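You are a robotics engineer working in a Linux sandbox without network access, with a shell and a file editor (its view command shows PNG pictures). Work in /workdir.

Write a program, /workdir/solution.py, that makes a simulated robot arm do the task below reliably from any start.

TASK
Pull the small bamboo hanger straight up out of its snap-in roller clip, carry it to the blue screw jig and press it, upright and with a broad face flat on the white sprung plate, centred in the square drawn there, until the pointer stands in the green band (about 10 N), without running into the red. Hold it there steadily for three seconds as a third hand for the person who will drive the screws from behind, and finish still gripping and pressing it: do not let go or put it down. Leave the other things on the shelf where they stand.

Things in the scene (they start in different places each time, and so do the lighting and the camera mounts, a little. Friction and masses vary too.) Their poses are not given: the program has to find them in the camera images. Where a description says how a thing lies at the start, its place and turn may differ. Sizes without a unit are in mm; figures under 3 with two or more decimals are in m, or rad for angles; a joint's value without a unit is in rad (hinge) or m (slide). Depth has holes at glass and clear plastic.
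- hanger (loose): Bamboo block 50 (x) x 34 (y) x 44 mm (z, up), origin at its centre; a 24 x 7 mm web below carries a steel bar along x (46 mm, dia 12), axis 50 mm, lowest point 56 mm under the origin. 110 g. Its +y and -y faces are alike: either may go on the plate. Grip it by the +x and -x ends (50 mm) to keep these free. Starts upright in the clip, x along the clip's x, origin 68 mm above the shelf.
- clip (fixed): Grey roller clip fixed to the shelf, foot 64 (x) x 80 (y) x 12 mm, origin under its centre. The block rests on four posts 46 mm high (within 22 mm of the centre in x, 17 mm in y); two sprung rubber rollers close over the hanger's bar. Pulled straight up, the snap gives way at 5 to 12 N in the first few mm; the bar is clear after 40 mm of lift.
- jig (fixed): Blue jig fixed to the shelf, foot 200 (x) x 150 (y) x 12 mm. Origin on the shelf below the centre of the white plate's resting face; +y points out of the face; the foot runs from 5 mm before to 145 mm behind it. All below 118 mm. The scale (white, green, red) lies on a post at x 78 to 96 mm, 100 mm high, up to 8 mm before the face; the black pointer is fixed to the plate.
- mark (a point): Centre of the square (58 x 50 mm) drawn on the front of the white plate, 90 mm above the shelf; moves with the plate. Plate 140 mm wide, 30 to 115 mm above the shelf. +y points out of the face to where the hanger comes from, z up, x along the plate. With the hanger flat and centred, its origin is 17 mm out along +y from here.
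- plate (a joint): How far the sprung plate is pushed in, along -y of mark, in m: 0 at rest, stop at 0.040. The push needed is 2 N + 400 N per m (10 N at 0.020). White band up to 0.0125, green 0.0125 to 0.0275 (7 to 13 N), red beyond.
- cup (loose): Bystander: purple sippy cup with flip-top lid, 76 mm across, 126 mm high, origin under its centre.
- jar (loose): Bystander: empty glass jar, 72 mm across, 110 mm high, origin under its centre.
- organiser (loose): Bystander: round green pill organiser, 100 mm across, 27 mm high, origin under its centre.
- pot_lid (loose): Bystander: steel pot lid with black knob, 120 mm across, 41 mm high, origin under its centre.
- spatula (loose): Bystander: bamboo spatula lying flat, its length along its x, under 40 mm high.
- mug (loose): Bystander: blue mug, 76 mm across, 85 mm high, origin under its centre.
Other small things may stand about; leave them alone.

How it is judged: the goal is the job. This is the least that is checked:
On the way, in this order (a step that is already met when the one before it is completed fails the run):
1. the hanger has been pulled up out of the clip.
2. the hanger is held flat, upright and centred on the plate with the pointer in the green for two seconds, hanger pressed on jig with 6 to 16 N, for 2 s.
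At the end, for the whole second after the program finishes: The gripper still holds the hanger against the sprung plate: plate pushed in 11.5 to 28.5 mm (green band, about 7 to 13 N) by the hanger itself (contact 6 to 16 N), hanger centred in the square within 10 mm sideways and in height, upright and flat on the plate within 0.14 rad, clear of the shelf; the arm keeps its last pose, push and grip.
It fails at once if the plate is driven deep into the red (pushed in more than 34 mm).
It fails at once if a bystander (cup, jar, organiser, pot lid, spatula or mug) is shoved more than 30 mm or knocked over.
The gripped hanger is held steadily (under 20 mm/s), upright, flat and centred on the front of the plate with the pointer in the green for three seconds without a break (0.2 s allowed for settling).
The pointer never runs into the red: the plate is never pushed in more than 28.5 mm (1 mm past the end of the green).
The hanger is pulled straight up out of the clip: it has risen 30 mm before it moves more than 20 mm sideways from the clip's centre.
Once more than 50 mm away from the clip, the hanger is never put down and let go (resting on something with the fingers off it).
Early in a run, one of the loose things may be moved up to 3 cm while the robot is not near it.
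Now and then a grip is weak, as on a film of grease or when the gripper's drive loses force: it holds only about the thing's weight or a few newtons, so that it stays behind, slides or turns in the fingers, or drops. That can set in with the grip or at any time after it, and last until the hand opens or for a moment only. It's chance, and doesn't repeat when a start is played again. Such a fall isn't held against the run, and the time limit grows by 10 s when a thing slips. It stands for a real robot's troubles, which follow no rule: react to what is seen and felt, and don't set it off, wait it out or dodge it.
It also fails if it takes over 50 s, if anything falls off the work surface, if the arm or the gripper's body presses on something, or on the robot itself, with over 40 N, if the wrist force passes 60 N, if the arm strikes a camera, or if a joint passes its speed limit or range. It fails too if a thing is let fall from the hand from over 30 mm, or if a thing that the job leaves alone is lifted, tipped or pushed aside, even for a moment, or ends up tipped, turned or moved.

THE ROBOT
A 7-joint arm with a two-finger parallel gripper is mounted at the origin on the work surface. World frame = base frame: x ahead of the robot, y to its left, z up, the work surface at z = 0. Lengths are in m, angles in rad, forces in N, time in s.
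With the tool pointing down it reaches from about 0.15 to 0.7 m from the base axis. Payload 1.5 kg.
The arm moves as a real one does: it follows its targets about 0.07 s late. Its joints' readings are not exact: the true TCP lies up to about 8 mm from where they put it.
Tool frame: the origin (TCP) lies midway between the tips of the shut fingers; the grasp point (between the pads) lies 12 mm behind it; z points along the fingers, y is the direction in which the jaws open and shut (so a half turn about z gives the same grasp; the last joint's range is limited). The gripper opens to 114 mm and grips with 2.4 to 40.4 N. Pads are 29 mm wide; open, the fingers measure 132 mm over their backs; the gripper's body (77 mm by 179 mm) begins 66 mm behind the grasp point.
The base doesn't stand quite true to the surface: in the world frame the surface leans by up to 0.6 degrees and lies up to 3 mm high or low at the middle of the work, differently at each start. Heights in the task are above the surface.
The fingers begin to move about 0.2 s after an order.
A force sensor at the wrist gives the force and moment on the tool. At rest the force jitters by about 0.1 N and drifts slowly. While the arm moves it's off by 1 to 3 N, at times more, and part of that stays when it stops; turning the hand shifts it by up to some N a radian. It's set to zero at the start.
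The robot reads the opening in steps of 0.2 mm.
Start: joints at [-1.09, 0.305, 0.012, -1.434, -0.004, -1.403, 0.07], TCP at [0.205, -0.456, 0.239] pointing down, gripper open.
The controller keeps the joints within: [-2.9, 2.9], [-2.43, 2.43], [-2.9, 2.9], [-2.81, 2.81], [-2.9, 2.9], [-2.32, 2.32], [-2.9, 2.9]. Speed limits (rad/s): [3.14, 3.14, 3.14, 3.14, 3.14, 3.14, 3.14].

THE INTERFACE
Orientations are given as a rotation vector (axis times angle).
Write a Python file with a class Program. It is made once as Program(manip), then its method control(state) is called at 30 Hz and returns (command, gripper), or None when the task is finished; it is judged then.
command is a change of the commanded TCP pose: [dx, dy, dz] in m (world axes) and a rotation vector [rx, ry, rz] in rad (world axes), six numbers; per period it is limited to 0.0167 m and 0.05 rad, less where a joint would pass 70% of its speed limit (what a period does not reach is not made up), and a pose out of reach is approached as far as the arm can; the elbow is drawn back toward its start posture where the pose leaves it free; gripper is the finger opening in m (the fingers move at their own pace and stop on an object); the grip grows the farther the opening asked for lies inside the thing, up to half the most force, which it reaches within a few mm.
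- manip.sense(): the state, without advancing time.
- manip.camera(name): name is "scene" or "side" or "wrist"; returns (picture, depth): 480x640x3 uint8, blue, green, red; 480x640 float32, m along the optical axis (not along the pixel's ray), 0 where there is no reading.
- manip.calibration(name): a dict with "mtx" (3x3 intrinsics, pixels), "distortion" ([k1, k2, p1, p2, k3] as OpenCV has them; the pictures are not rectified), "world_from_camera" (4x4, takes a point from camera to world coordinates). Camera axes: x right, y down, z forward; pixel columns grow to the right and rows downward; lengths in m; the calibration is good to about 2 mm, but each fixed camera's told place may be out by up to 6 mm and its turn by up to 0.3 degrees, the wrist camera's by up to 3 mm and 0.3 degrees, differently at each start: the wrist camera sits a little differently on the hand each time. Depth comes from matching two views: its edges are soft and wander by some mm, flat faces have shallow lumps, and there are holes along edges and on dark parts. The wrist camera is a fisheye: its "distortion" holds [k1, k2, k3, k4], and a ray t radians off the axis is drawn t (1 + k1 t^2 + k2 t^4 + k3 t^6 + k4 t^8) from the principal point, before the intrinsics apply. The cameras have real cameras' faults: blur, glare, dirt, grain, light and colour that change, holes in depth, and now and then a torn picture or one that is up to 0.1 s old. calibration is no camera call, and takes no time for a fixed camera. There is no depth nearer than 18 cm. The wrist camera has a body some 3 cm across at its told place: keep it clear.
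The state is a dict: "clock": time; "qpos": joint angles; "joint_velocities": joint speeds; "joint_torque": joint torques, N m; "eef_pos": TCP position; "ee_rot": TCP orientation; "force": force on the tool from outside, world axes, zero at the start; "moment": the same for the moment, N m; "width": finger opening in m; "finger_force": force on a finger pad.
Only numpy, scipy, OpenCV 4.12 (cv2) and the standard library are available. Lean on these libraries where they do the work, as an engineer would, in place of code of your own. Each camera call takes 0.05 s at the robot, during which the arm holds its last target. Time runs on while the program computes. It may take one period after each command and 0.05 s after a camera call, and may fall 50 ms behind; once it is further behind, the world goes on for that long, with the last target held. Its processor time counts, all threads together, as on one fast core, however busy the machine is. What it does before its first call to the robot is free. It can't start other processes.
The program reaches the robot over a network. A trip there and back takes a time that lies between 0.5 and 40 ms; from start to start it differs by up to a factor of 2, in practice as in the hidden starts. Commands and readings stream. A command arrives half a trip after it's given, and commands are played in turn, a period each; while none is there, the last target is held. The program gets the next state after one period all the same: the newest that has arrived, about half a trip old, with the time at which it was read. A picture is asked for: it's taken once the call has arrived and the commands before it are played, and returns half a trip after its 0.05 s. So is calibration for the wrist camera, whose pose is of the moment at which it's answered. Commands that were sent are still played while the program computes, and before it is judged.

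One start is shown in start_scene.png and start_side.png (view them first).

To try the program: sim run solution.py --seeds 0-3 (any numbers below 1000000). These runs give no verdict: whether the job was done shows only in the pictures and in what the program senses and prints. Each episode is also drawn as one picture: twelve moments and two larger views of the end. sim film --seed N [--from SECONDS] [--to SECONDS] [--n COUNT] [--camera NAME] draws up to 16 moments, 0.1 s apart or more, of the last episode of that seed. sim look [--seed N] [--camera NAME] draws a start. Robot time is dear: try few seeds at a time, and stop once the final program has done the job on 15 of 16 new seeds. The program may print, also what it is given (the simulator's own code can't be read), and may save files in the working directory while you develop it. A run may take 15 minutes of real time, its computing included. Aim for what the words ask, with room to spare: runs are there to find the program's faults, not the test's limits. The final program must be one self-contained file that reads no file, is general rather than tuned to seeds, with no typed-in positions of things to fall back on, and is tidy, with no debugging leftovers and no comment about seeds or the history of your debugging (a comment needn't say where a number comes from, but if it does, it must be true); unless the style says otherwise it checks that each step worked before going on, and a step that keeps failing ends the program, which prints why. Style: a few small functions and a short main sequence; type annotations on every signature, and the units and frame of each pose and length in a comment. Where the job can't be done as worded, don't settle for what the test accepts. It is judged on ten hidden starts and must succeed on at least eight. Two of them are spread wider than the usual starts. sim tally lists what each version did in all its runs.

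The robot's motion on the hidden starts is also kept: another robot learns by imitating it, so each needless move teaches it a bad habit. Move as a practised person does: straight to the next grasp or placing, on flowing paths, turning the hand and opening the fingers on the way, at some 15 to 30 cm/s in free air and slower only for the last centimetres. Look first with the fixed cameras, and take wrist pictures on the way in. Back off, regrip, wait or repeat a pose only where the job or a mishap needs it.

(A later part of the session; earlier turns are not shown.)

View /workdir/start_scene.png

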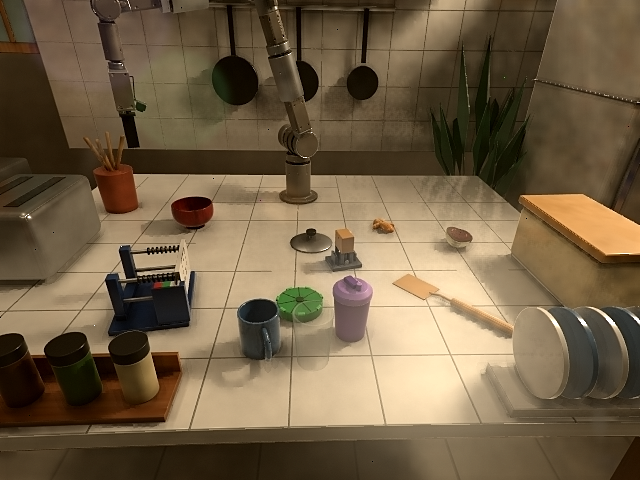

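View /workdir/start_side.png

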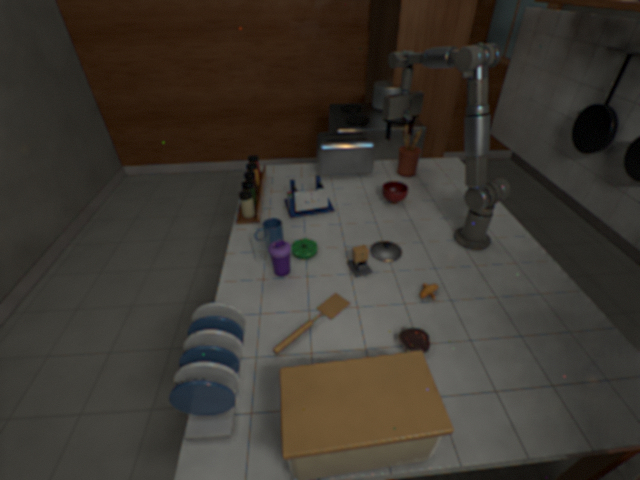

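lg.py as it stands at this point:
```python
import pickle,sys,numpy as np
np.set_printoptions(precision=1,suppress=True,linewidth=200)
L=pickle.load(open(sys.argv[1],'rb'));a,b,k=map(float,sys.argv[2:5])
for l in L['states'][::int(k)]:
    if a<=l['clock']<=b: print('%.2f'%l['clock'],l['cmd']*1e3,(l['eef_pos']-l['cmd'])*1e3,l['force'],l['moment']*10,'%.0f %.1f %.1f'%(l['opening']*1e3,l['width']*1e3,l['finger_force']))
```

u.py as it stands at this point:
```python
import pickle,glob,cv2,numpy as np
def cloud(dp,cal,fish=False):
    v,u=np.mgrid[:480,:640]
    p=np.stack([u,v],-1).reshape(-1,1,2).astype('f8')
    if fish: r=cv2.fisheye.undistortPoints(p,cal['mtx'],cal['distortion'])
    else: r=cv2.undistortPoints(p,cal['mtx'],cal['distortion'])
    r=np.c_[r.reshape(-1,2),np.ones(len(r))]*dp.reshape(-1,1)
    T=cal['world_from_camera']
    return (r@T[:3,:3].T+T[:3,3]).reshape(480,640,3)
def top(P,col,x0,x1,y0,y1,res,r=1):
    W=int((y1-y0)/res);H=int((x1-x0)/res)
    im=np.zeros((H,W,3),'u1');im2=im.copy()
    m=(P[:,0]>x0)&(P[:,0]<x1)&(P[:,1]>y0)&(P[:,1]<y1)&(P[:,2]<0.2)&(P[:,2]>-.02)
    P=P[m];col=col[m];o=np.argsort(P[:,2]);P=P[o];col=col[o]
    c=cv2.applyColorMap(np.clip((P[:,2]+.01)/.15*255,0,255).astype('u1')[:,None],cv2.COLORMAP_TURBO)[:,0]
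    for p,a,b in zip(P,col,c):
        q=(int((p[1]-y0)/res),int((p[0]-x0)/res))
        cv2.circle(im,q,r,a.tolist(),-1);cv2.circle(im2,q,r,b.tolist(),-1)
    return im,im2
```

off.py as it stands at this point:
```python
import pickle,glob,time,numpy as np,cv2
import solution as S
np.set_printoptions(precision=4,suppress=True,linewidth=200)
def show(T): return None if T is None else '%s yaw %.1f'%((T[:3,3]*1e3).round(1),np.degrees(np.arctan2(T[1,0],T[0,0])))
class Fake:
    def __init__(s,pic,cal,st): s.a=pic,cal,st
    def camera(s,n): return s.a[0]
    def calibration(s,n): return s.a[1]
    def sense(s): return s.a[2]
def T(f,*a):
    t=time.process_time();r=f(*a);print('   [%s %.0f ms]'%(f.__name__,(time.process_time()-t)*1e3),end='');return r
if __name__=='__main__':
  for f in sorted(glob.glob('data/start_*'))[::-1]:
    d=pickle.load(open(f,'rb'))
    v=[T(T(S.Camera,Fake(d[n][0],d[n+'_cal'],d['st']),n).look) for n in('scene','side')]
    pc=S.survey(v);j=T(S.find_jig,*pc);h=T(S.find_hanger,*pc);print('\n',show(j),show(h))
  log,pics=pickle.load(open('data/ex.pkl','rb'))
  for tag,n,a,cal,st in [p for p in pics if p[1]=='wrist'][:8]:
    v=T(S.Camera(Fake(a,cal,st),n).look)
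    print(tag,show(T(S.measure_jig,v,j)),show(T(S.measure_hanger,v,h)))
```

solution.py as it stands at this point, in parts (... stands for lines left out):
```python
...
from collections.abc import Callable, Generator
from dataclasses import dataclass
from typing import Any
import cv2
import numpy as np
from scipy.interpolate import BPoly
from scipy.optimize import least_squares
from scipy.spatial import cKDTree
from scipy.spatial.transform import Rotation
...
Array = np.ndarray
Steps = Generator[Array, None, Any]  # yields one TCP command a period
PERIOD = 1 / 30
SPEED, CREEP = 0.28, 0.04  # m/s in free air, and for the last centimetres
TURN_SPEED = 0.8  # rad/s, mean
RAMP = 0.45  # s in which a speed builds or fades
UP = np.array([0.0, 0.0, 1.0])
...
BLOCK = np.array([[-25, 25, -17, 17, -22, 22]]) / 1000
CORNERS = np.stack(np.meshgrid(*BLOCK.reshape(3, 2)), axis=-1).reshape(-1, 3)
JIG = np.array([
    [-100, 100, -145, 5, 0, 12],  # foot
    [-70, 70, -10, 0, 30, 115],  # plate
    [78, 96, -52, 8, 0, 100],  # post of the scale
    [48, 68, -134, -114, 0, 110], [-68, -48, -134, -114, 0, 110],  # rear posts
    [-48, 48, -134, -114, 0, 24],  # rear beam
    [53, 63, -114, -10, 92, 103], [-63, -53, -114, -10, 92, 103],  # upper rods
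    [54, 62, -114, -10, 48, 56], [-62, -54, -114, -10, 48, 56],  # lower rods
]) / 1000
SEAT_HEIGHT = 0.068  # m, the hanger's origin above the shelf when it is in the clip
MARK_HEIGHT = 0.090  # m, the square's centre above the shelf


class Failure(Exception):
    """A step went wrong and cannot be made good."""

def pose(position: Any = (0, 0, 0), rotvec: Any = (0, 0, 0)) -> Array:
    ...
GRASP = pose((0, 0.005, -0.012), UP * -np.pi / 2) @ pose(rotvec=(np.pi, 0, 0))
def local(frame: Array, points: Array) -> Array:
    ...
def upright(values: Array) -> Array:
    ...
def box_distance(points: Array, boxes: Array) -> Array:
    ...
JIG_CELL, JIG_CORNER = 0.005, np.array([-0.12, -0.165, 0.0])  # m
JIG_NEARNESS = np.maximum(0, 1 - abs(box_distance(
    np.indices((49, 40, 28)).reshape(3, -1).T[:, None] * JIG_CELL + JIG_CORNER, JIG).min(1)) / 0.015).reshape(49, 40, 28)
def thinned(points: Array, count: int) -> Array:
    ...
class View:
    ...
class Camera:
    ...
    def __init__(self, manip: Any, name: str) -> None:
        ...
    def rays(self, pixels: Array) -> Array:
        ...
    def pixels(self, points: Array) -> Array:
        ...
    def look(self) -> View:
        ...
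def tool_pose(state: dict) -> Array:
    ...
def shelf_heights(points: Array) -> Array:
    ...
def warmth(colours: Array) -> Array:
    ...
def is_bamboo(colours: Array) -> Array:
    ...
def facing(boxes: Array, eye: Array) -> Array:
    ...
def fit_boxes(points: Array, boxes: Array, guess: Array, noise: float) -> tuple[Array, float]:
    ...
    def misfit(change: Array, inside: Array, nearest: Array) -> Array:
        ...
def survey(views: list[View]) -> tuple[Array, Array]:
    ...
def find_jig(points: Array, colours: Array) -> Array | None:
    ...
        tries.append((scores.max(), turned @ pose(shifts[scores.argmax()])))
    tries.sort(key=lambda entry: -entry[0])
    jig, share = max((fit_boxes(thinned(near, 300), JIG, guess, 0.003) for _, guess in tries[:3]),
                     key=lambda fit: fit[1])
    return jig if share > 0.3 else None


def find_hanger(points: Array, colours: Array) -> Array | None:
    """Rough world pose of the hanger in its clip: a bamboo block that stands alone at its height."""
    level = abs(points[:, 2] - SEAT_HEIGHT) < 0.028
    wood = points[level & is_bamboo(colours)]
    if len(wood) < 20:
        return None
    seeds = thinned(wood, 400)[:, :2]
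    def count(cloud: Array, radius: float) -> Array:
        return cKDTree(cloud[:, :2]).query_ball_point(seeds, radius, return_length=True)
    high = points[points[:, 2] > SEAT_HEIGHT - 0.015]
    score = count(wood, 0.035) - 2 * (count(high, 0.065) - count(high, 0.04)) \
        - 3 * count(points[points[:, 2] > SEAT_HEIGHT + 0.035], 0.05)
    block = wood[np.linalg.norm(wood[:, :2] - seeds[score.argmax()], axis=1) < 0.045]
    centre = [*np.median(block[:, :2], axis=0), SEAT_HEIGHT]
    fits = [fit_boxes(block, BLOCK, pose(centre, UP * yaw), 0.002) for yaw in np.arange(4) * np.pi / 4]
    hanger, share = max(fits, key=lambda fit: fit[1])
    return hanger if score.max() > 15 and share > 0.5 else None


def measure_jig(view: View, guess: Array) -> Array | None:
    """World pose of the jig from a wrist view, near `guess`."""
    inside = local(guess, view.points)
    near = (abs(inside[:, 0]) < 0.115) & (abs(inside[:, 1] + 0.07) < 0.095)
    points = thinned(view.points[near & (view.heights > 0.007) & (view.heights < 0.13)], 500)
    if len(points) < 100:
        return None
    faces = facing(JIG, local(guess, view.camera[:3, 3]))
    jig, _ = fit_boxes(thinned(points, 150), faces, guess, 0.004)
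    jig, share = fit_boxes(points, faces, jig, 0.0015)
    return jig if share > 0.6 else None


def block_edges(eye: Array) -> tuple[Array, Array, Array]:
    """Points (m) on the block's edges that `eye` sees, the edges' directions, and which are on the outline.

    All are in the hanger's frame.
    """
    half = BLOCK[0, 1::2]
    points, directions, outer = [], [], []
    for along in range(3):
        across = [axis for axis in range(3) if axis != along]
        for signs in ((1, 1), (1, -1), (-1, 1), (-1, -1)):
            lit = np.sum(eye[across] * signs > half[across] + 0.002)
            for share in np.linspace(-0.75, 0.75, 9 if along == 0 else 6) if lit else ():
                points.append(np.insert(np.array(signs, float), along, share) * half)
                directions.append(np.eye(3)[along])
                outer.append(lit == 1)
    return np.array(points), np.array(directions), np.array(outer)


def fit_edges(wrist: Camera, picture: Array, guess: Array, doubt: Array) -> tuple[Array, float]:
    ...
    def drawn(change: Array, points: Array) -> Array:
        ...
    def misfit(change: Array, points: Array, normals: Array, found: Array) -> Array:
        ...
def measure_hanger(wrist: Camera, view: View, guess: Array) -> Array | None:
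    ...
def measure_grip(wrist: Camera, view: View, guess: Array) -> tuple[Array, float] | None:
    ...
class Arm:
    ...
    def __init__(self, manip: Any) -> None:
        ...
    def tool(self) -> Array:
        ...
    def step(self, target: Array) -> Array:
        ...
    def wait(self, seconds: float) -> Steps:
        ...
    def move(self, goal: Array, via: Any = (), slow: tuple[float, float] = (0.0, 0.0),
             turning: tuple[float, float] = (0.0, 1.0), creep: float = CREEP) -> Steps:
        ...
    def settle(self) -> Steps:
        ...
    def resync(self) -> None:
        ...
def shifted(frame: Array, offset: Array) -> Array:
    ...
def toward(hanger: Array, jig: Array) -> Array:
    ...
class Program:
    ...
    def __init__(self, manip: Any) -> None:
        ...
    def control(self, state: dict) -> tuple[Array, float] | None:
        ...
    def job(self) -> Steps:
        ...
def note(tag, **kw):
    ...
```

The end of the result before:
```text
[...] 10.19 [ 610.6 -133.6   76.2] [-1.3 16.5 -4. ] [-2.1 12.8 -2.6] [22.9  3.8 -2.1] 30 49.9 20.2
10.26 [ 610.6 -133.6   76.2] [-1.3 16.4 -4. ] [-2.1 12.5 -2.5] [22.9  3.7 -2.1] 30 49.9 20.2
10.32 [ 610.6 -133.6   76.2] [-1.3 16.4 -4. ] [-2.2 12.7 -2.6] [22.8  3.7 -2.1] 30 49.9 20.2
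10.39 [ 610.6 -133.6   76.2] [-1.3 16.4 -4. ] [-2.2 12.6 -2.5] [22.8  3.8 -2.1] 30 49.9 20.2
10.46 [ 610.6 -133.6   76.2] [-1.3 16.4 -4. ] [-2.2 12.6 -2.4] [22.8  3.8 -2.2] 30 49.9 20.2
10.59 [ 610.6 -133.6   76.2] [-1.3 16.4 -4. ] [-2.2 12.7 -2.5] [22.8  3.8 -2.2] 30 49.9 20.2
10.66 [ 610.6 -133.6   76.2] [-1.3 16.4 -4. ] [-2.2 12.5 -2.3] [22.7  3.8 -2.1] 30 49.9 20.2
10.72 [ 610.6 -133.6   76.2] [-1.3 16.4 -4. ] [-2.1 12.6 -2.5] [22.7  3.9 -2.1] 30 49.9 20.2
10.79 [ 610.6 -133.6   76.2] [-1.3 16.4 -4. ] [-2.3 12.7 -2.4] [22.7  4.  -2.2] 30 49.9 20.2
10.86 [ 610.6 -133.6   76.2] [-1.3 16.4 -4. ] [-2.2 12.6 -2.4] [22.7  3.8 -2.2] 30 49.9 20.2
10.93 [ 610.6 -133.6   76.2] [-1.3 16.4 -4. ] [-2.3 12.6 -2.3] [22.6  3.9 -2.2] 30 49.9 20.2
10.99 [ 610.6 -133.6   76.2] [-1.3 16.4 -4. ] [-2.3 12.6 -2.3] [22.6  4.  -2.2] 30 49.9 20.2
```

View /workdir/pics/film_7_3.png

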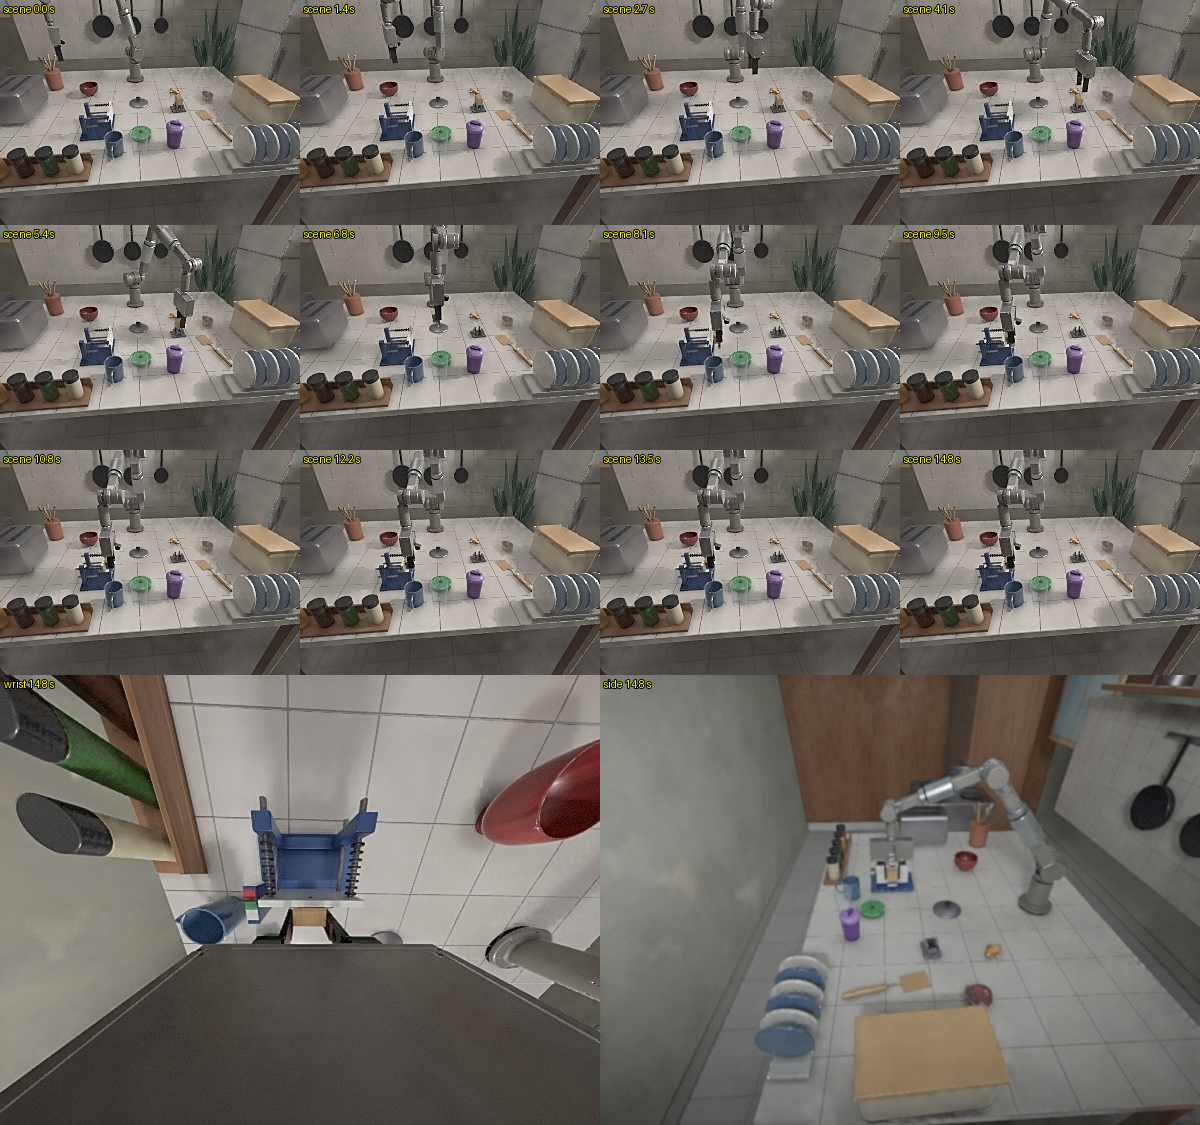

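```bash
cd /workdir; cat > rp.py <<'E'
from off import *
import sys
def load(f):
    L=pickle.load(open(f,'rb'));out=[]
    for n,a,st in L['pics']:
        cal,st0=L['cal'][n];F=Fake(a,cal,st0);c=S.Camera(F,n);F.a=(a,cal,st);out.append((c,c.look(),st))
    return L,out
def boxes(t,c,v,H,B,o,z,col):
    for b in B:
        C=np.stack(np.meshgrid(*b.reshape(3,2)),-1).reshape(-1,3)
        for i in range(8):
            for k in(1,2,4):
                if not i&k:
                    p=c.pixels(S.local(v.camera,np.linspace(C[i],C[i|k],6)@H[:3,:3].T+H[:3,3]))
                    cv2.polylines(t,[((p-o+.5)*z).astype('i4')],False,col,1)
def tile(c,v,jig=None,H=None,o=(235,120),z=3.5,sz=(180,190)):
    t=cv2.resize(np.clip(v.picture,0,255).astype('u1')[o[1]:o[1]+sz[1],o[0]:o[0]+sz[0]],None,fx=z,fy=z,interpolation=cv2.INTER_CUBIC)
    if jig is not None: boxes(t,c,v,jig,S.JIG[1:5],o,z,(0,140,255))
    if H is not None: boxes(t,c,v,H,S.BLOCK,o,z,(0,0,255))
    return t
if __name__=='__main__':
    rows=[]
    for f in sys.argv[1:]:
        L,V=load(f);N={t:k for _,t,k in L['notes']};W=[x for x in V if x[0].name=='wrist']
        j=N['gate']['jig'];g=N['gate']['seen']
        rows.append(np.hstack([tile(*W[0][:2],None,N['hanger']['hanger']),tile(*W[1][:2],j,S.tool_pose(W[1][2])@g),tile(*W[2][:2],j,S.tool_pose(W[2][2])@g)]))
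    cv2.imwrite('pics/t.png',np.vstack(rows))
E
python3 rp.py data/run_17992170175.pkl data/run_17992170181.pkl data/run_17992170180.pkl; python3 lg.py data/run_17992170175.pkl 5.9 6.2 1; python3 lg.py data/run_17992170181.pkl 7.9 8.8 1;python3 lg.py data/run_17992170180.pkl 7.3 8.2 1
```

View /workdir/pics/t.png

```text
5.92 [494.6 212.4 179.3] [-12.3  32.5  -7.9] [-1.9  2.6 -0.3] [2.1 0.7 0. ] 30 49.9 20.2
5.95 [498.3 204.1 181. ] [-12.   32.2  -5.4] [ 0.2  0.7 -0.3] [ 0.6 -0.   0. ] 30 49.9 20.2
5.98 [502.  195.6 182.2] [-11.7  31.3  -4. ] [-0.4  0.4 -0.7] [0.1 0.  0. ] 30 49.9 20.2
6.02 [505.7 187.1 183.1] [-11.6  30.6  -3.2] [-0.3 -0.5 -1.5] [-0. -0. -0.] 30 49.9 15.7
6.05 [509.4 178.6 183.7] [-11.6  30.1  -2.6] [-0.4 -0.4 -1. ] [0.1 0.1 0. ] 30 49.9 10.0
6.08 [513.2 170.1 184.2] [-11.5  29.5  -1.7] [-0.1 -0.3 -2.3] [0.1 0.1 0. ] 30 49.9 9.0
6.12 [516.9 161.6 184.5] [-11.4  29.1  -0.6] [ 0.2 -0.4 -1.1] [ 0.4  0.4 -0. ] 30 49.9 20.2
6.15 [520.7 153.1 184.6] [-11.1  28.6   0.6] [-0.4 -0.6 -1.6] [0. 0. 0.] 30 49.9 20.2
6.18 [524.4 144.6 184.6] [-11.   28.2   1.6] [ 0.4 -0.8 -1.1] [0. 0. 0.] 30 49.9 20.2
7.92 [ 527.6 -153.9   86.9] [ 0.6  5.  18.2] [-0.4  0.1 -1. ] [ 0.6  0.2 -0. ] 30 50.1 20.1
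7.96 [ 527.8 -159.1   82.2] [ 0.1  7.6 14.7] [ 0.3  1.4 -1.5] [0.8 0.3 0.1] 30 50.1 20.1
7.99 [ 528.  -164.6   79.4] [-0.3  9.7 10.2] [-0.6  1.3 -1.6] [ 1.   0.3 -0.1] 30 50.1 20.1
8.03 [ 528.3 -169.5   77.9] [-0.6 10.2  5.8] [-0.5  2.  -2.6] [ 1.   0.2 -0.1] 30 50.1 20.1
8.06 [ 528.5 -173.5   77.1] [-0.9  8.7  2.5] [-0.5  1.7 -2. ] [ 0.6 -0.   0. ] 30 50.1 20.1
8.09 [ 528.6 -176.7   76.6] [-1.2  6.  -0. ] [-0.2 -0.1 -2.4] [-0.2  0.1 -0. ] 30 50.1 20.1
8.12 [ 528.7 -179.1   76.4] [-1.8  2.9 -1.5] [ 0.9  0.3 -2.5] [ 0.3 -0.3 -0. ] 30 50.1 20.1
8.16 [ 528.8 -180.9   76.2] [-2.8 -0.8 -2. ] [ 0.5 -0.1 -2.2] [0.4 0.1 0.1] 30 50.1 20.1
8.19 [ 528.9 -182.4   76.1] [-3.9 -4.4 -1.8] [-0.7 -1.2 -1.9] [-1.9  0.8  0. ] 30 50.1 20.1
8.22 [ 529.  -183.7   76. ] [-4.3 -5.7 -1.4] [-0.6 -0.6 -1.5] [-0.6  0.3 -0.1] 30 50.1 20.1
8.26 [ 529.4 -186.3   76. ] [-4.8 -4.4 -1.1] [-0.8 -1.4 -1.2] [-1.3  0.6 -0.1] 30 50.1 20.1
8.29 [ 529.8 -187.6   76. ] [-4.7 -2.4 -1.2] [-1.6 -0.1 -0.7] [-0.3  1.4 -0. ] 30 50.1 20.1
8.32 [ 530.1 -188.9   76.1] [-3.6 -0.4 -1.3] [-0.2  1.  -1.7] [ 1.  -0.  -0.1] 30 50.1 20.1
8.36 [ 530.3 -190.2   76.1] [-2.6  0.8 -1.1] [-0.4 -0.4 -1.4] [-0.3  0.2  0. ] 30 50.1 20.1
8.39 [ 530.5 -191.5   76.2] [-1.7  2.4 -0.9] [-0.2  0.2 -1.1] [ 0.4  0.1 -0.1] 30 50.1 20.1
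8.43 [ 530.6 -192.9   76.2] [-0.8  3.7 -0.8] [ 0.3  1.4 -1.4] [ 1.5 -0.4  0. ] 30 50.1 20.1
8.46 [ 530.6 -194.2   76.2] [-0.5  3.5 -0.8] [ 0.1  0.4 -1.5] [ 0.4 -0.  -0. ] 30 50.1 20.1
8.49 [ 530.6 -195.5   76.2] [-0.6  3.6 -0.7] [-0.1  2.  -1.1] [ 4.1 -0.2  1.5] 30 50.1 20.0
8.53 [ 530.6 -196.9   76.2] [-0.7  4.4 -0.8] [-0.7  2.5 -0.8] [4.4 0.7 0.8] 30 50.1 20.0
8.56 [ 530.7 -198.2   76.2] [-0.6  5.3 -0.9] [-0.5  3.5 -0.9] [5.8 0.7 0.6] 30 50.1 20.1
8.59 [ 530.7 -199.5   76.2] [-0.6  5.6 -1.1] [-0.6  3.8 -0.8] [6.2 0.9 0.7] 30 50.1 20.1
8.62 [ 530.7 -200.9   76.3] [-0.5  5.6 -1.1] [-0.4  4.3 -0.6] [7.1 0.8 0.8] 30 50.1 20.1
8.66 [ 530.7 -202.1   76.3] [-0.5  5.6 -1.1] [-0.8  4.5 -0.7] [7.9 0.8 1. ] 30 50.1 20.1
8.69 [ 530.7 -203.3   76.3] [-0.4  5.5 -1.2] [-0.6  4.9 -0.7] [8.8 0.8 1.1] 30 50.1 20.1
8.72 [ 530.7 -204.3   76.4] [-0.4  5.3 -1.2] [-0.5  5.4 -0.6] [9.7 0.7 1.3] 30 50.1 20.1
8.76 [ 530.7 -205.2   76.4] [-0.3  5.1 -1.3] [-0.2  5.8 -0.5] [10.4  0.7  1.4] 30 50.1 20.1
8.79 [ 530.7 -206.1   76.4] [-0.3  5.  -1.3] [-0.2  6.1 -0.5] [10.9  0.5  1.4] 30 50.1 20.1
7.31 [497.1   9.8  93.9] [ 0.9  3.9 24.9] [ 1.5  0.2 -0.6] [ 0.  -0.1  0. ] 30 49.9 20.2
7.34 [497.1   5.7  87.4] [ 0.7  6.6 22.8] [ 0.7  0.8 -1.2] [ 0.7 -0.  -0. ] 30 49.9 20.2
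7.38 [497.1   0.5  82.8] [ 0.4 10.1 19.1] [-0.2  0.4 -2.3] [ 0.8 -0.1 -0.1] 30 49.9 20.2
7.41 [497.1  -4.9  80.1] [ 0.2 13.  14.3] [ 0.6  1.4 -2.9] [ 1.3 -0.2  0. ] 30 49.9 20.2
7.44 [497.1  -9.7  78.6] [-0.2 14.1  9.7] [-0.3  1.7 -3.2] [ 1.4 -0.   0. ] 30 49.9 20.2
7.47 [497.1 -13.7  77.8] [-0.5 13.   6.2] [ 0.   1.4 -2.4] [0.9 0.1 0. ] 30 49.9 20.2
7.51 [497.1 -16.8  77.4] [-0.6 10.2  4.1] [ 0.  -0.1 -2.1] [ 0.1  0.2 -0. ] 30 49.9 20.2
7.54 [497.2 -19.2  77.1] [-0.4  7.   3. ] [ 0.4  0.4 -1.6] [ 0.3  0.  -0. ] 30 49.9 20.2
7.58 [497.2 -21.   76.9] [-0.   3.2  2.6] [ 0.2  0.4 -0.9] [ 0.4 -0.2  0.1] 30 49.9 20.2
7.61 [497.2 -22.5  76.8] [ 0.2 -0.9  2.2] [ 0.6 -1.  -1.2] [-1.4 -0.5 -0. ] 30 49.9 20.2
7.64 [497.2 -23.9  76.7] [-0.1 -3.8  2. ] [ 0.3 -0.9 -0.9] [-1.6 -0.3 -0.1] 30 49.9 20.2
7.67 [497.2 -26.5  76.5] [-1.  -3.6  1.9] [ 0.7 -1.3 -0.9] [-1.8 -0.2 -0.1] 30 49.9 20.2
7.71 [497.3 -27.8  76.4] [-1.8 -1.9  1.5] [ 0.1  0.6 -1.2] [ 0.9  0.4 -0. ] 30 49.9 20.2
7.74 [497.4 -29.1  76.3] [-1.7 -0.3  1.1] [-0.2 -1.5 -1.1] [-1.6  0.6 -0.4] 30 49.9 20.2
7.78 [497.5 -30.5  76.2] [-0.9  2.6  0.6] [ 0.7  1.4 -1.1] [ 2.2 -0.3  0. ] 30 49.9 20.2
7.81 [497.5 -31.8  76.2] [-0.3  4.1  0.1] [ 0.8 -0.6 -1.6] [-0.6 -0.3  0. ] 30 49.9 20.2
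7.84 [497.5 -33.1  76.2] [-0.1  6.3 -0.3] [ 0.6  2.7 -1.4] [ 2.9 -0.4 -0.1] 30 49.9 20.2
7.88 [497.5 -34.5  76.2] [-0.2  6.2 -0.6] [ 1.1  0.8 -1.4] [ 0.3 -0.2  0. ] 30 49.9 20.2
7.91 [497.5 -35.8  76.3] [-0.3  5.3 -0.7] [ 0.5  1.3 -1.4] [ 0.7 -0.2 -0.1] 30 49.9 20.2
7.94 [497.5 -37.1  76.3] [-0.5  4.6 -0.7] [ 0.3  2.  -1.1] [ 2.5 -0.5 -0.1] 30 49.9 20.2
7.97 [497.5 -38.5  76.4] [-0.4  5.3 -0.7] [ 0.2  3.5 -1.9] [ 5.2 -0.2 -0.5] 30 49.9 20.2
8.01 [497.5 -39.8  76.4] [-0.5  6.  -0.8] [ 0.3  3.7 -1. ] [ 5.3 -0.2 -0.5] 30 49.9 20.2
8.04 [497.6 -41.1  76.5] [-0.6  6.6 -0.8] [ 0.4  4.2 -1.8] [ 6.6 -0.3 -0.7] 30 49.9 20.2
8.07 [497.6 -42.5  76.5] [-0.6  6.6 -0.9] [ 0.3  4.2 -2. ] [ 7.1 -0.3 -0.8] 30 49.9 20.2
8.11 [497.6 -43.7  76.6] [-0.7  6.5 -0.9] [ 0.1  4.7 -2.3] [ 7.9 -0.4 -0.9] 30 49.9 20.2
8.14 [497.6 -44.8  76.6] [-0.7  6.3 -1. ] [ 0.3  4.9 -2.1] [ 8.8 -0.5 -1. ] 30 49.9 20.2
8.18 [497.7 -45.8  76.7] [-0.8  6.  -1. ] [ 0.1  5.4 -2.4] [ 9.7 -0.3 -1.1] 30 49.9 20.2
```

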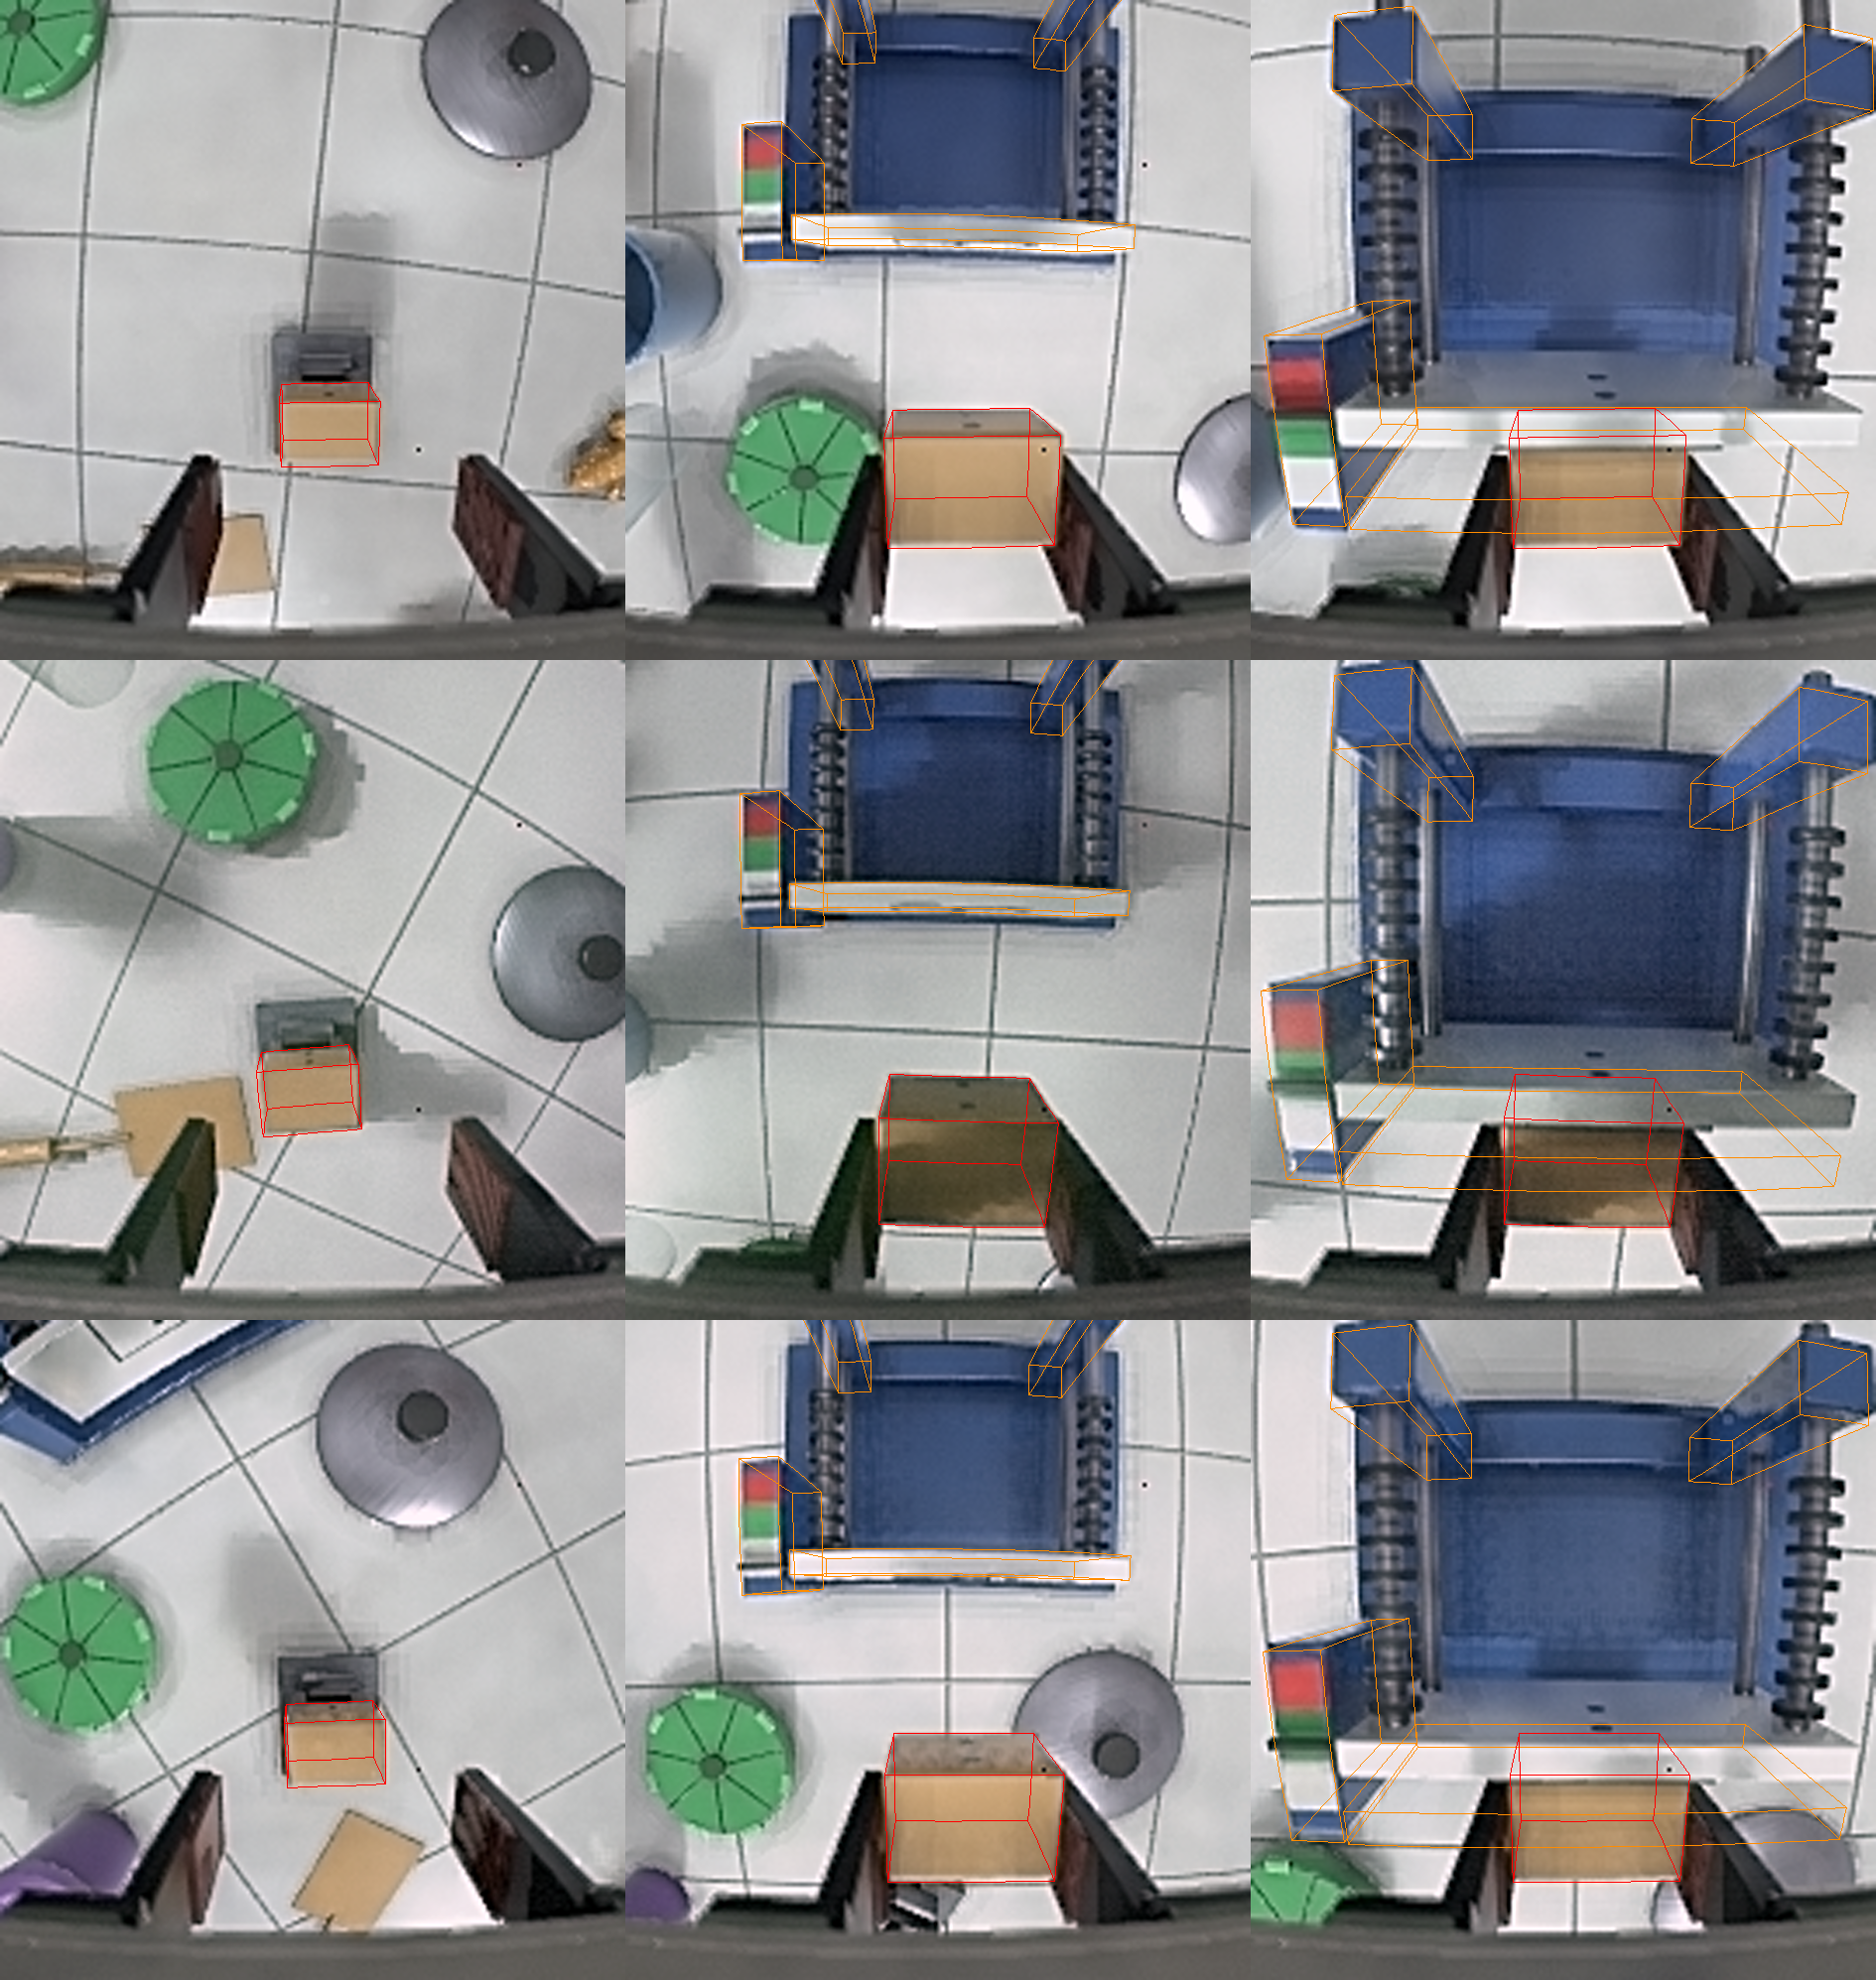

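```bash
cd /workdir; cat > o3.py <<'E'
from rp import *
import u
fs=sorted(glob.glob('data/run_*'));rows=[];strips=[]
for f in fs:
    L,V=load(f);N={t:k for _,t,k in L['notes']};h=N['hanger']['hanger'];r=[]
    for c,v,st in V[:2]:
        P=np.c_[v.points[:,:2],v.heights];P=S.local(h,P)+[0,0,.068]
        r+=u.top(P,np.clip(v.colours,0,255).astype('u1'),-.08,.08,-.08,.08,.0004,3)
    rows.append(np.hstack(r))
    if 'gate' in N:
        for c,v,st in V[3:5]:
            g=np.mgrid[.07:.105:.00025,.015:-.06:-.00025];p=np.stack([g[0],g[1],g[0]*0+.1],-1).reshape(-1,3);j=N['gate']['jig']
            px=c.pixels(S.local(v.camera,p@j[:3,:3].T+j[:3,3])).reshape(*g.shape[1:],2).astype('f4')
            t=np.clip(cv2.remap(v.picture,px,None,cv2.INTER_CUBIC),0,255).astype('u1')
            for y in(0,12.5,27.5): t[:20,int((15+y)*4)]=(0,255,255)
            strips.append(t)
cv2.imwrite('pics/t.png',np.vstack(rows+[cv2.resize(np.hstack(strips),(1600,140))]))
E
python3 o3.py
```

View /workdir/pics/t.png

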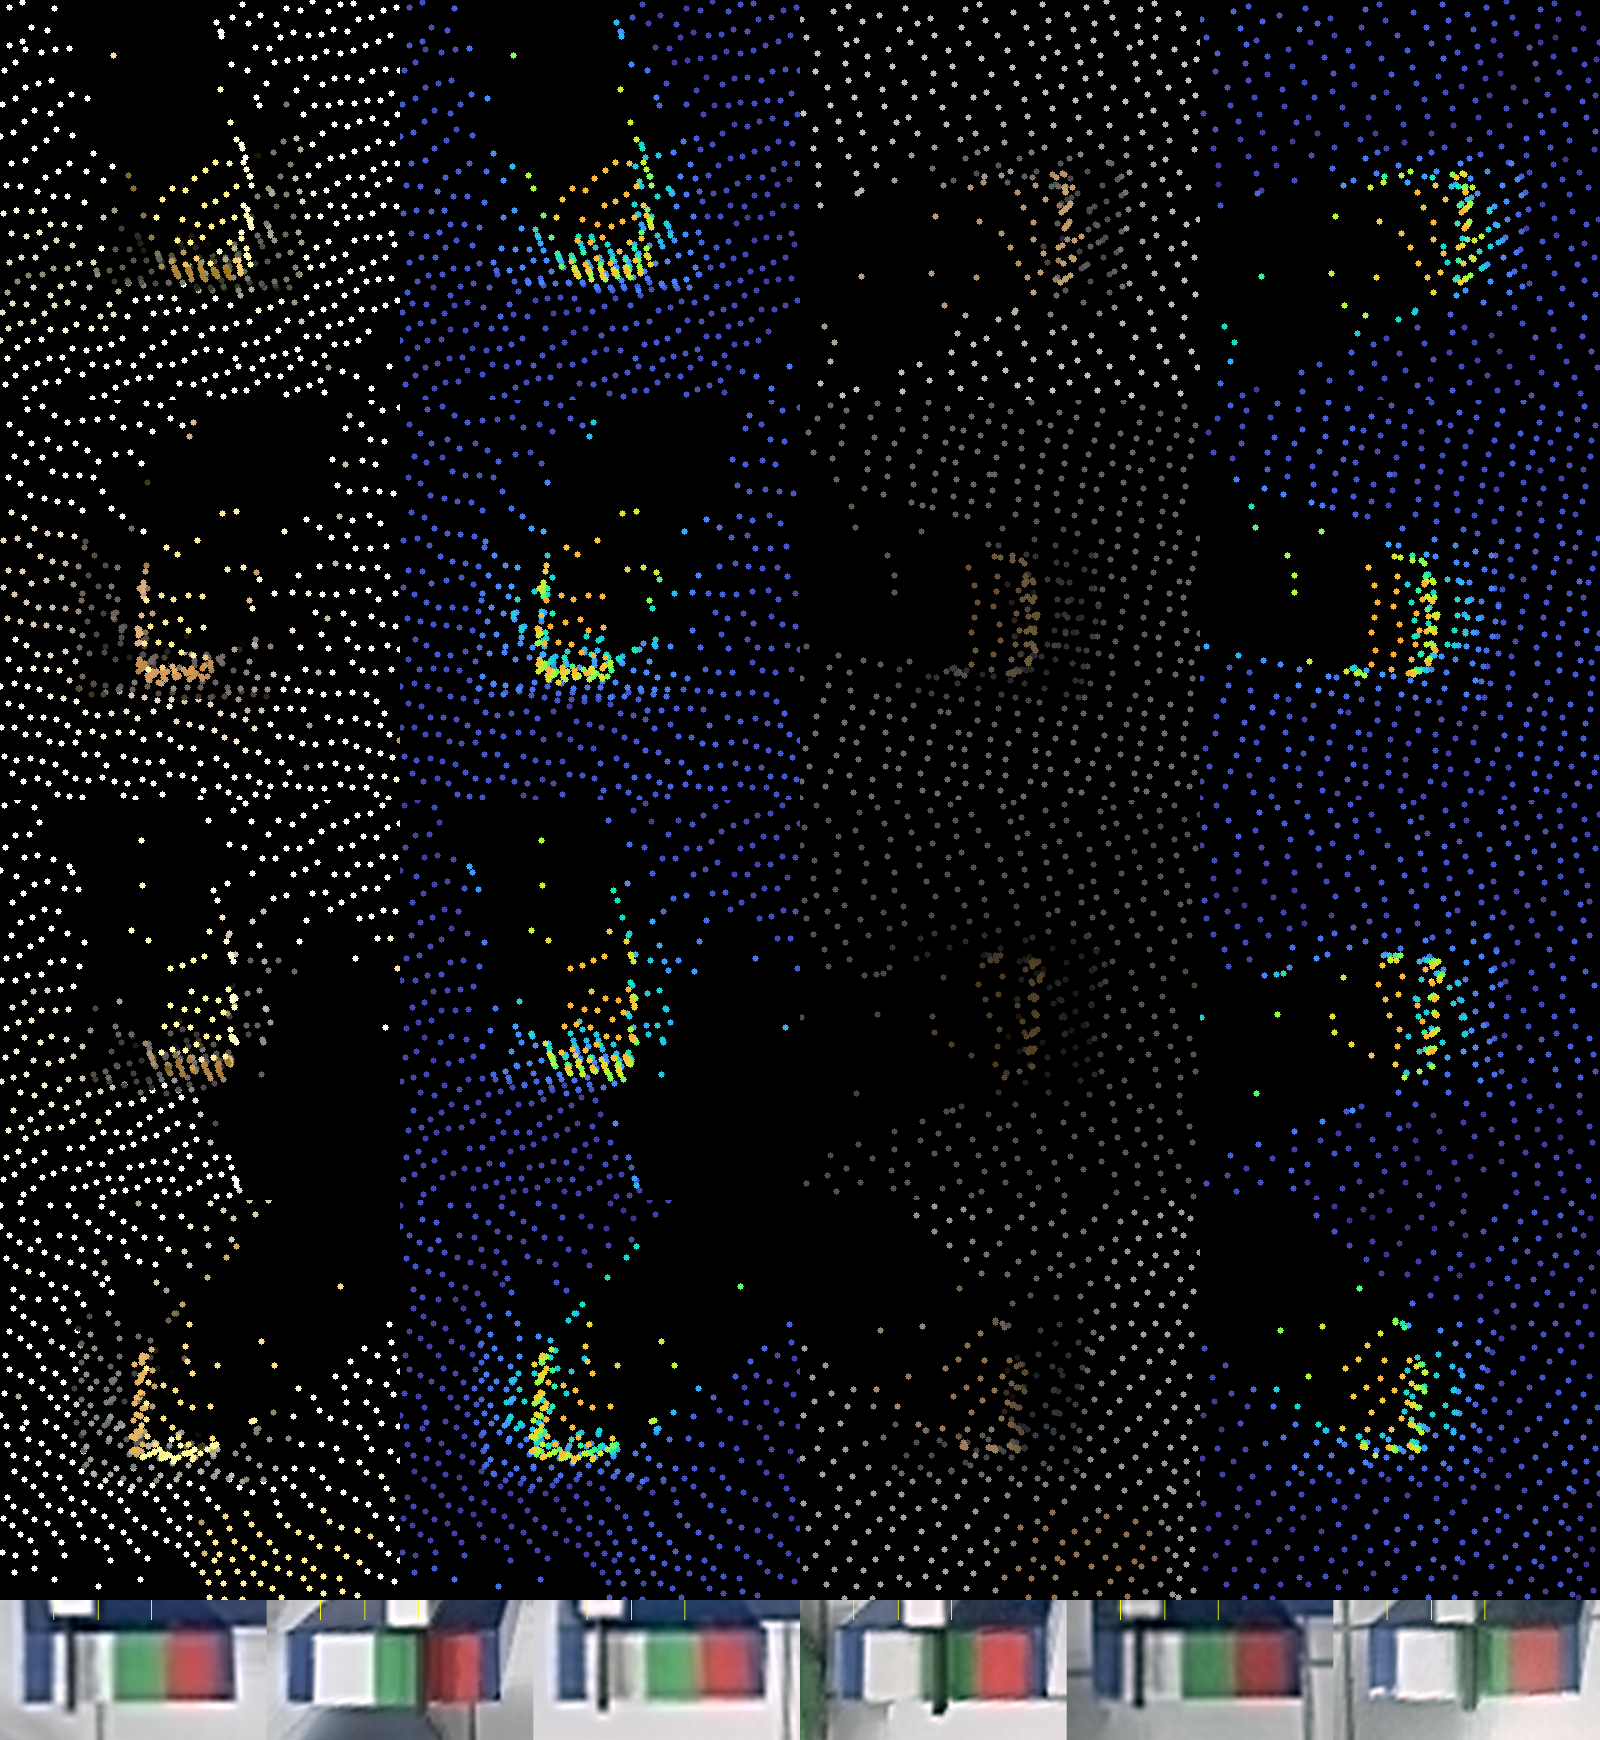

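```bash
cd /workdir; python3 - <<'E'
s=open('solution.py').read()
a=s.index('def find_hanger');b=s.index('def measure_jig')
s=s[:a]+'''def find_hanger(views: list[View]) -> Array | None:
    """Rough world pose of the hanger in its clip: a bamboo block that stands alone at its height."""
    points, colours = survey(views)
    wood = points[(abs(points[:, 2] - SEAT_HEIGHT) < 0.028) & is_bamboo(colours)]
    if len(wood) < 20:
        return None
    seeds = thinned(wood, 400)[:, :2]

    def count(cloud: Array, radius: float) -> Array:
        return cKDTree(cloud[:, :2]).query_ball_point(seeds, radius, return_length=True)

    high = points[points[:, 2] > SEAT_HEIGHT - 0.015]
    score = count(wood, 0.035) - 2 * (count(high, 0.065) - count(high, 0.04))
    score -= 3 * count(points[points[:, 2] > SEAT_HEIGHT + 0.035], 0.05)
    if score.max() < 15:
        return None
    centre = np.median(wood[np.linalg.norm(wood[:, :2] - seeds[score.argmax()], axis=1) < 0.045, :2], axis=0)
    # The cameras disagree by some mm about the place, so each one votes on the turn by itself.
    yaws, votes = np.arange(24) * np.pi / 24, np.zeros(24)
    shifts = np.mgrid[-0.02:0.021:0.0025, -0.02:0.021:0.0025, 0:1].reshape(3, -1).T
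    places = []
    for view in views:
        points, colours = survey([view])
        near = (np.linalg.norm(points[:, :2] - centre, axis=1) < 0.05) & (points[:, 2] > 0.05)
        block = thinned(points[near & is_bamboo(colours)], 60)
        hits = []
        for yaw in yaws:
            turned = upright(np.r_[centre, SEAT_HEIGHT, yaw])
            misses = box_distance(local(turned, block) - shifts[:, None], BLOCK)
            hits.append(np.exp(-(misses / 0.003) ** 2).sum(1))
        votes += np.max(hits, axis=1)
        places.append(shifts[np.argmax(hits, axis=1)])
    print(votes.round(0))
    return upright(np.r_[centre, SEAT_HEIGHT, yaws[votes.argmax()]]) @ pose(np.mean(places, axis=0)[votes.argmax()])


'''+s[b:]
s=s.replace("half = BLOCK[0, 1::2]\n","half = BLOCK[0, 1::2] - EDGE_INSET\n").replace("SEAT_HEIGHT = ","EDGE_INSET = 0.0008  # m by which the block's edges look drawn in, in a picture\nSEAT_HEIGHT = ",1)
open('solution.py','w').write(s)
E
cat > o4.py <<'E'
from rp import *
for f in sorted(glob.glob('data/start_*')):
    d=pickle.load(open(f,'rb'))
    print(show(T(S.find_hanger,[S.Camera(Fake(d[n][0],d[n+'_cal'],d['st']),n).look() for n in('scene','side')])))
for f in sorted(glob.glob('data/run_*')):
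    L,V=load(f);N={t:k for _,t,k in L['notes']};h=N['hanger']['hanger']
    print(show(S.find_hanger([V[0][1],V[1][1]])),show(h))
    if 'gate' in N:
      for e in(0,.0005,.0008,.0012):
        S.EDGE_INSET=e;g=N['gripped']['grip'];r,sh=S.measure_grip(V[3][0],V[3][1],g);d=np.linalg.inv(g)@r
        print('   ',e,d[:3,3]*1e3,S.Rotation.from_matrix(d[:3,:3]).as_rotvec(),round(sh,2),show(S.measure_hanger(V[2][0],V[2][1],h)))
E
OMP_NUM_THREADS=1 python3 o4.py
```

```text
[64. 65. 67. 65. 64. 65. 70. 70. 72. 66. 63. 58. 57. 60. 66. 67. 69. 71. 77. 81. 83. 78. 69. 66.]
   [find_hanger 49 ms][527.3 127.5  68. ] yaw 150.0
[62. 66. 71. 82. 83. 75. 66. 60. 60. 57. 57. 59. 60. 62. 68. 75. 78. 75. 69. 62. 58. 56. 56. 59.]
   [find_hanger 50 ms][512.8 204.4  68. ] yaw 30.0
[62. 59. 55. 55. 53. 53. 57. 63. 69. 69. 64. 61. 56. 55. 52. 52. 53. 54. 59. 66. 76. 73. 69. 65.]
[512.1 137.9  68. ] yaw 150.0 [501.3 137.4  65.6] yaw -26.1
[82. 89. 85. 80. 73. 70. 67. 63. 62. 63. 67. 73. 79. 85. 85. 79. 73. 69. 66. 67. 68. 70. 76. 79.]
[482.2 241.9  68. ] yaw 7.5 [477.9 246.9  64.4] yaw 7.5
    0 [ 0.4711 -1.1844 -9.1664] [ 0.0947 -0.0036  0.0217] 0.78 [477.9 246.9  64.4] yaw -172.5
    0.0005 [ 0.6923 -2.6719 -5.7627] [ 0.0956 -0.0047  0.0145] 0.8 [478.1 245.7  64.4] yaw -171.2
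    0.0008 [ 0.8387 -3.5568 -3.6803] [ 0.0943 -0.0049  0.0131] 0.84 [478.  245.2  64.4] yaw -170.2
    0.0012 [ 1.0759 -4.8913 -0.5931] [ 0.0938 -0.0044  0.0108] 0.84 [478.2 244.8  64.4] yaw -171.6
[61. 60. 59. 61. 63. 67. 74. 80. 80. 75. 67. 62. 62. 65. 64. 65. 65. 69. 76. 84. 87. 84. 73. 66.]
[533. 165.  68.] yaw 150.0 [530.1 171.3  66.7] yaw -27.4
    0 [-1.9201  3.5121 -6.1237] [0.0221 0.0004 0.0074] 0.98 [530.1 171.3  66.7] yaw -27.4
    0.0005 [-1.6113  1.9295 -2.4854] [0.0229 0.0005 0.0106] 0.98 [529.9 170.9  66.7] yaw -27.4
    0.0008 [-1.39    0.884  -0.1626] [0.0227 0.0002 0.0096] 0.96 [529.7 171.   66.7] yaw -26.5
    0.0012 [-1.1079 -0.4407  2.6923] [0.022  0.0002 0.0082] 0.96 [529.7 171.2  66.7] yaw -25.8
[56. 59. 62. 72. 74. 73. 62. 55. 53. 50. 50. 53. 55. 57. 62. 70. 74. 73. 63. 55. 52. 51. 52. 54.]
[519.6 206.9  68. ] yaw 120.0 [511.4 211.9  67.4] yaw 32.4
    0 [ 4.3085  2.7392 -6.0171] [-0.0009  0.0033 -0.0222] 0.84 [511.4 211.9  67.4] yaw 32.4
    0.0005 [ 4.5617  1.0145 -2.0948] [-0.0012  0.003  -0.0214] 0.86 [511.6 211.9  67.4] yaw 31.7
    0.0008 [4.7268 0.0199 0.1085] [-0.0005  0.0032 -0.0229] 0.86 [511.3 211.7  67.4] yaw 31.8
    0.0012 [ 4.9822 -1.3236  3.123 ] [ 0.0009  0.0029 -0.0245] 0.86 [511.6 211.5  67.4] yaw 31.1
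```

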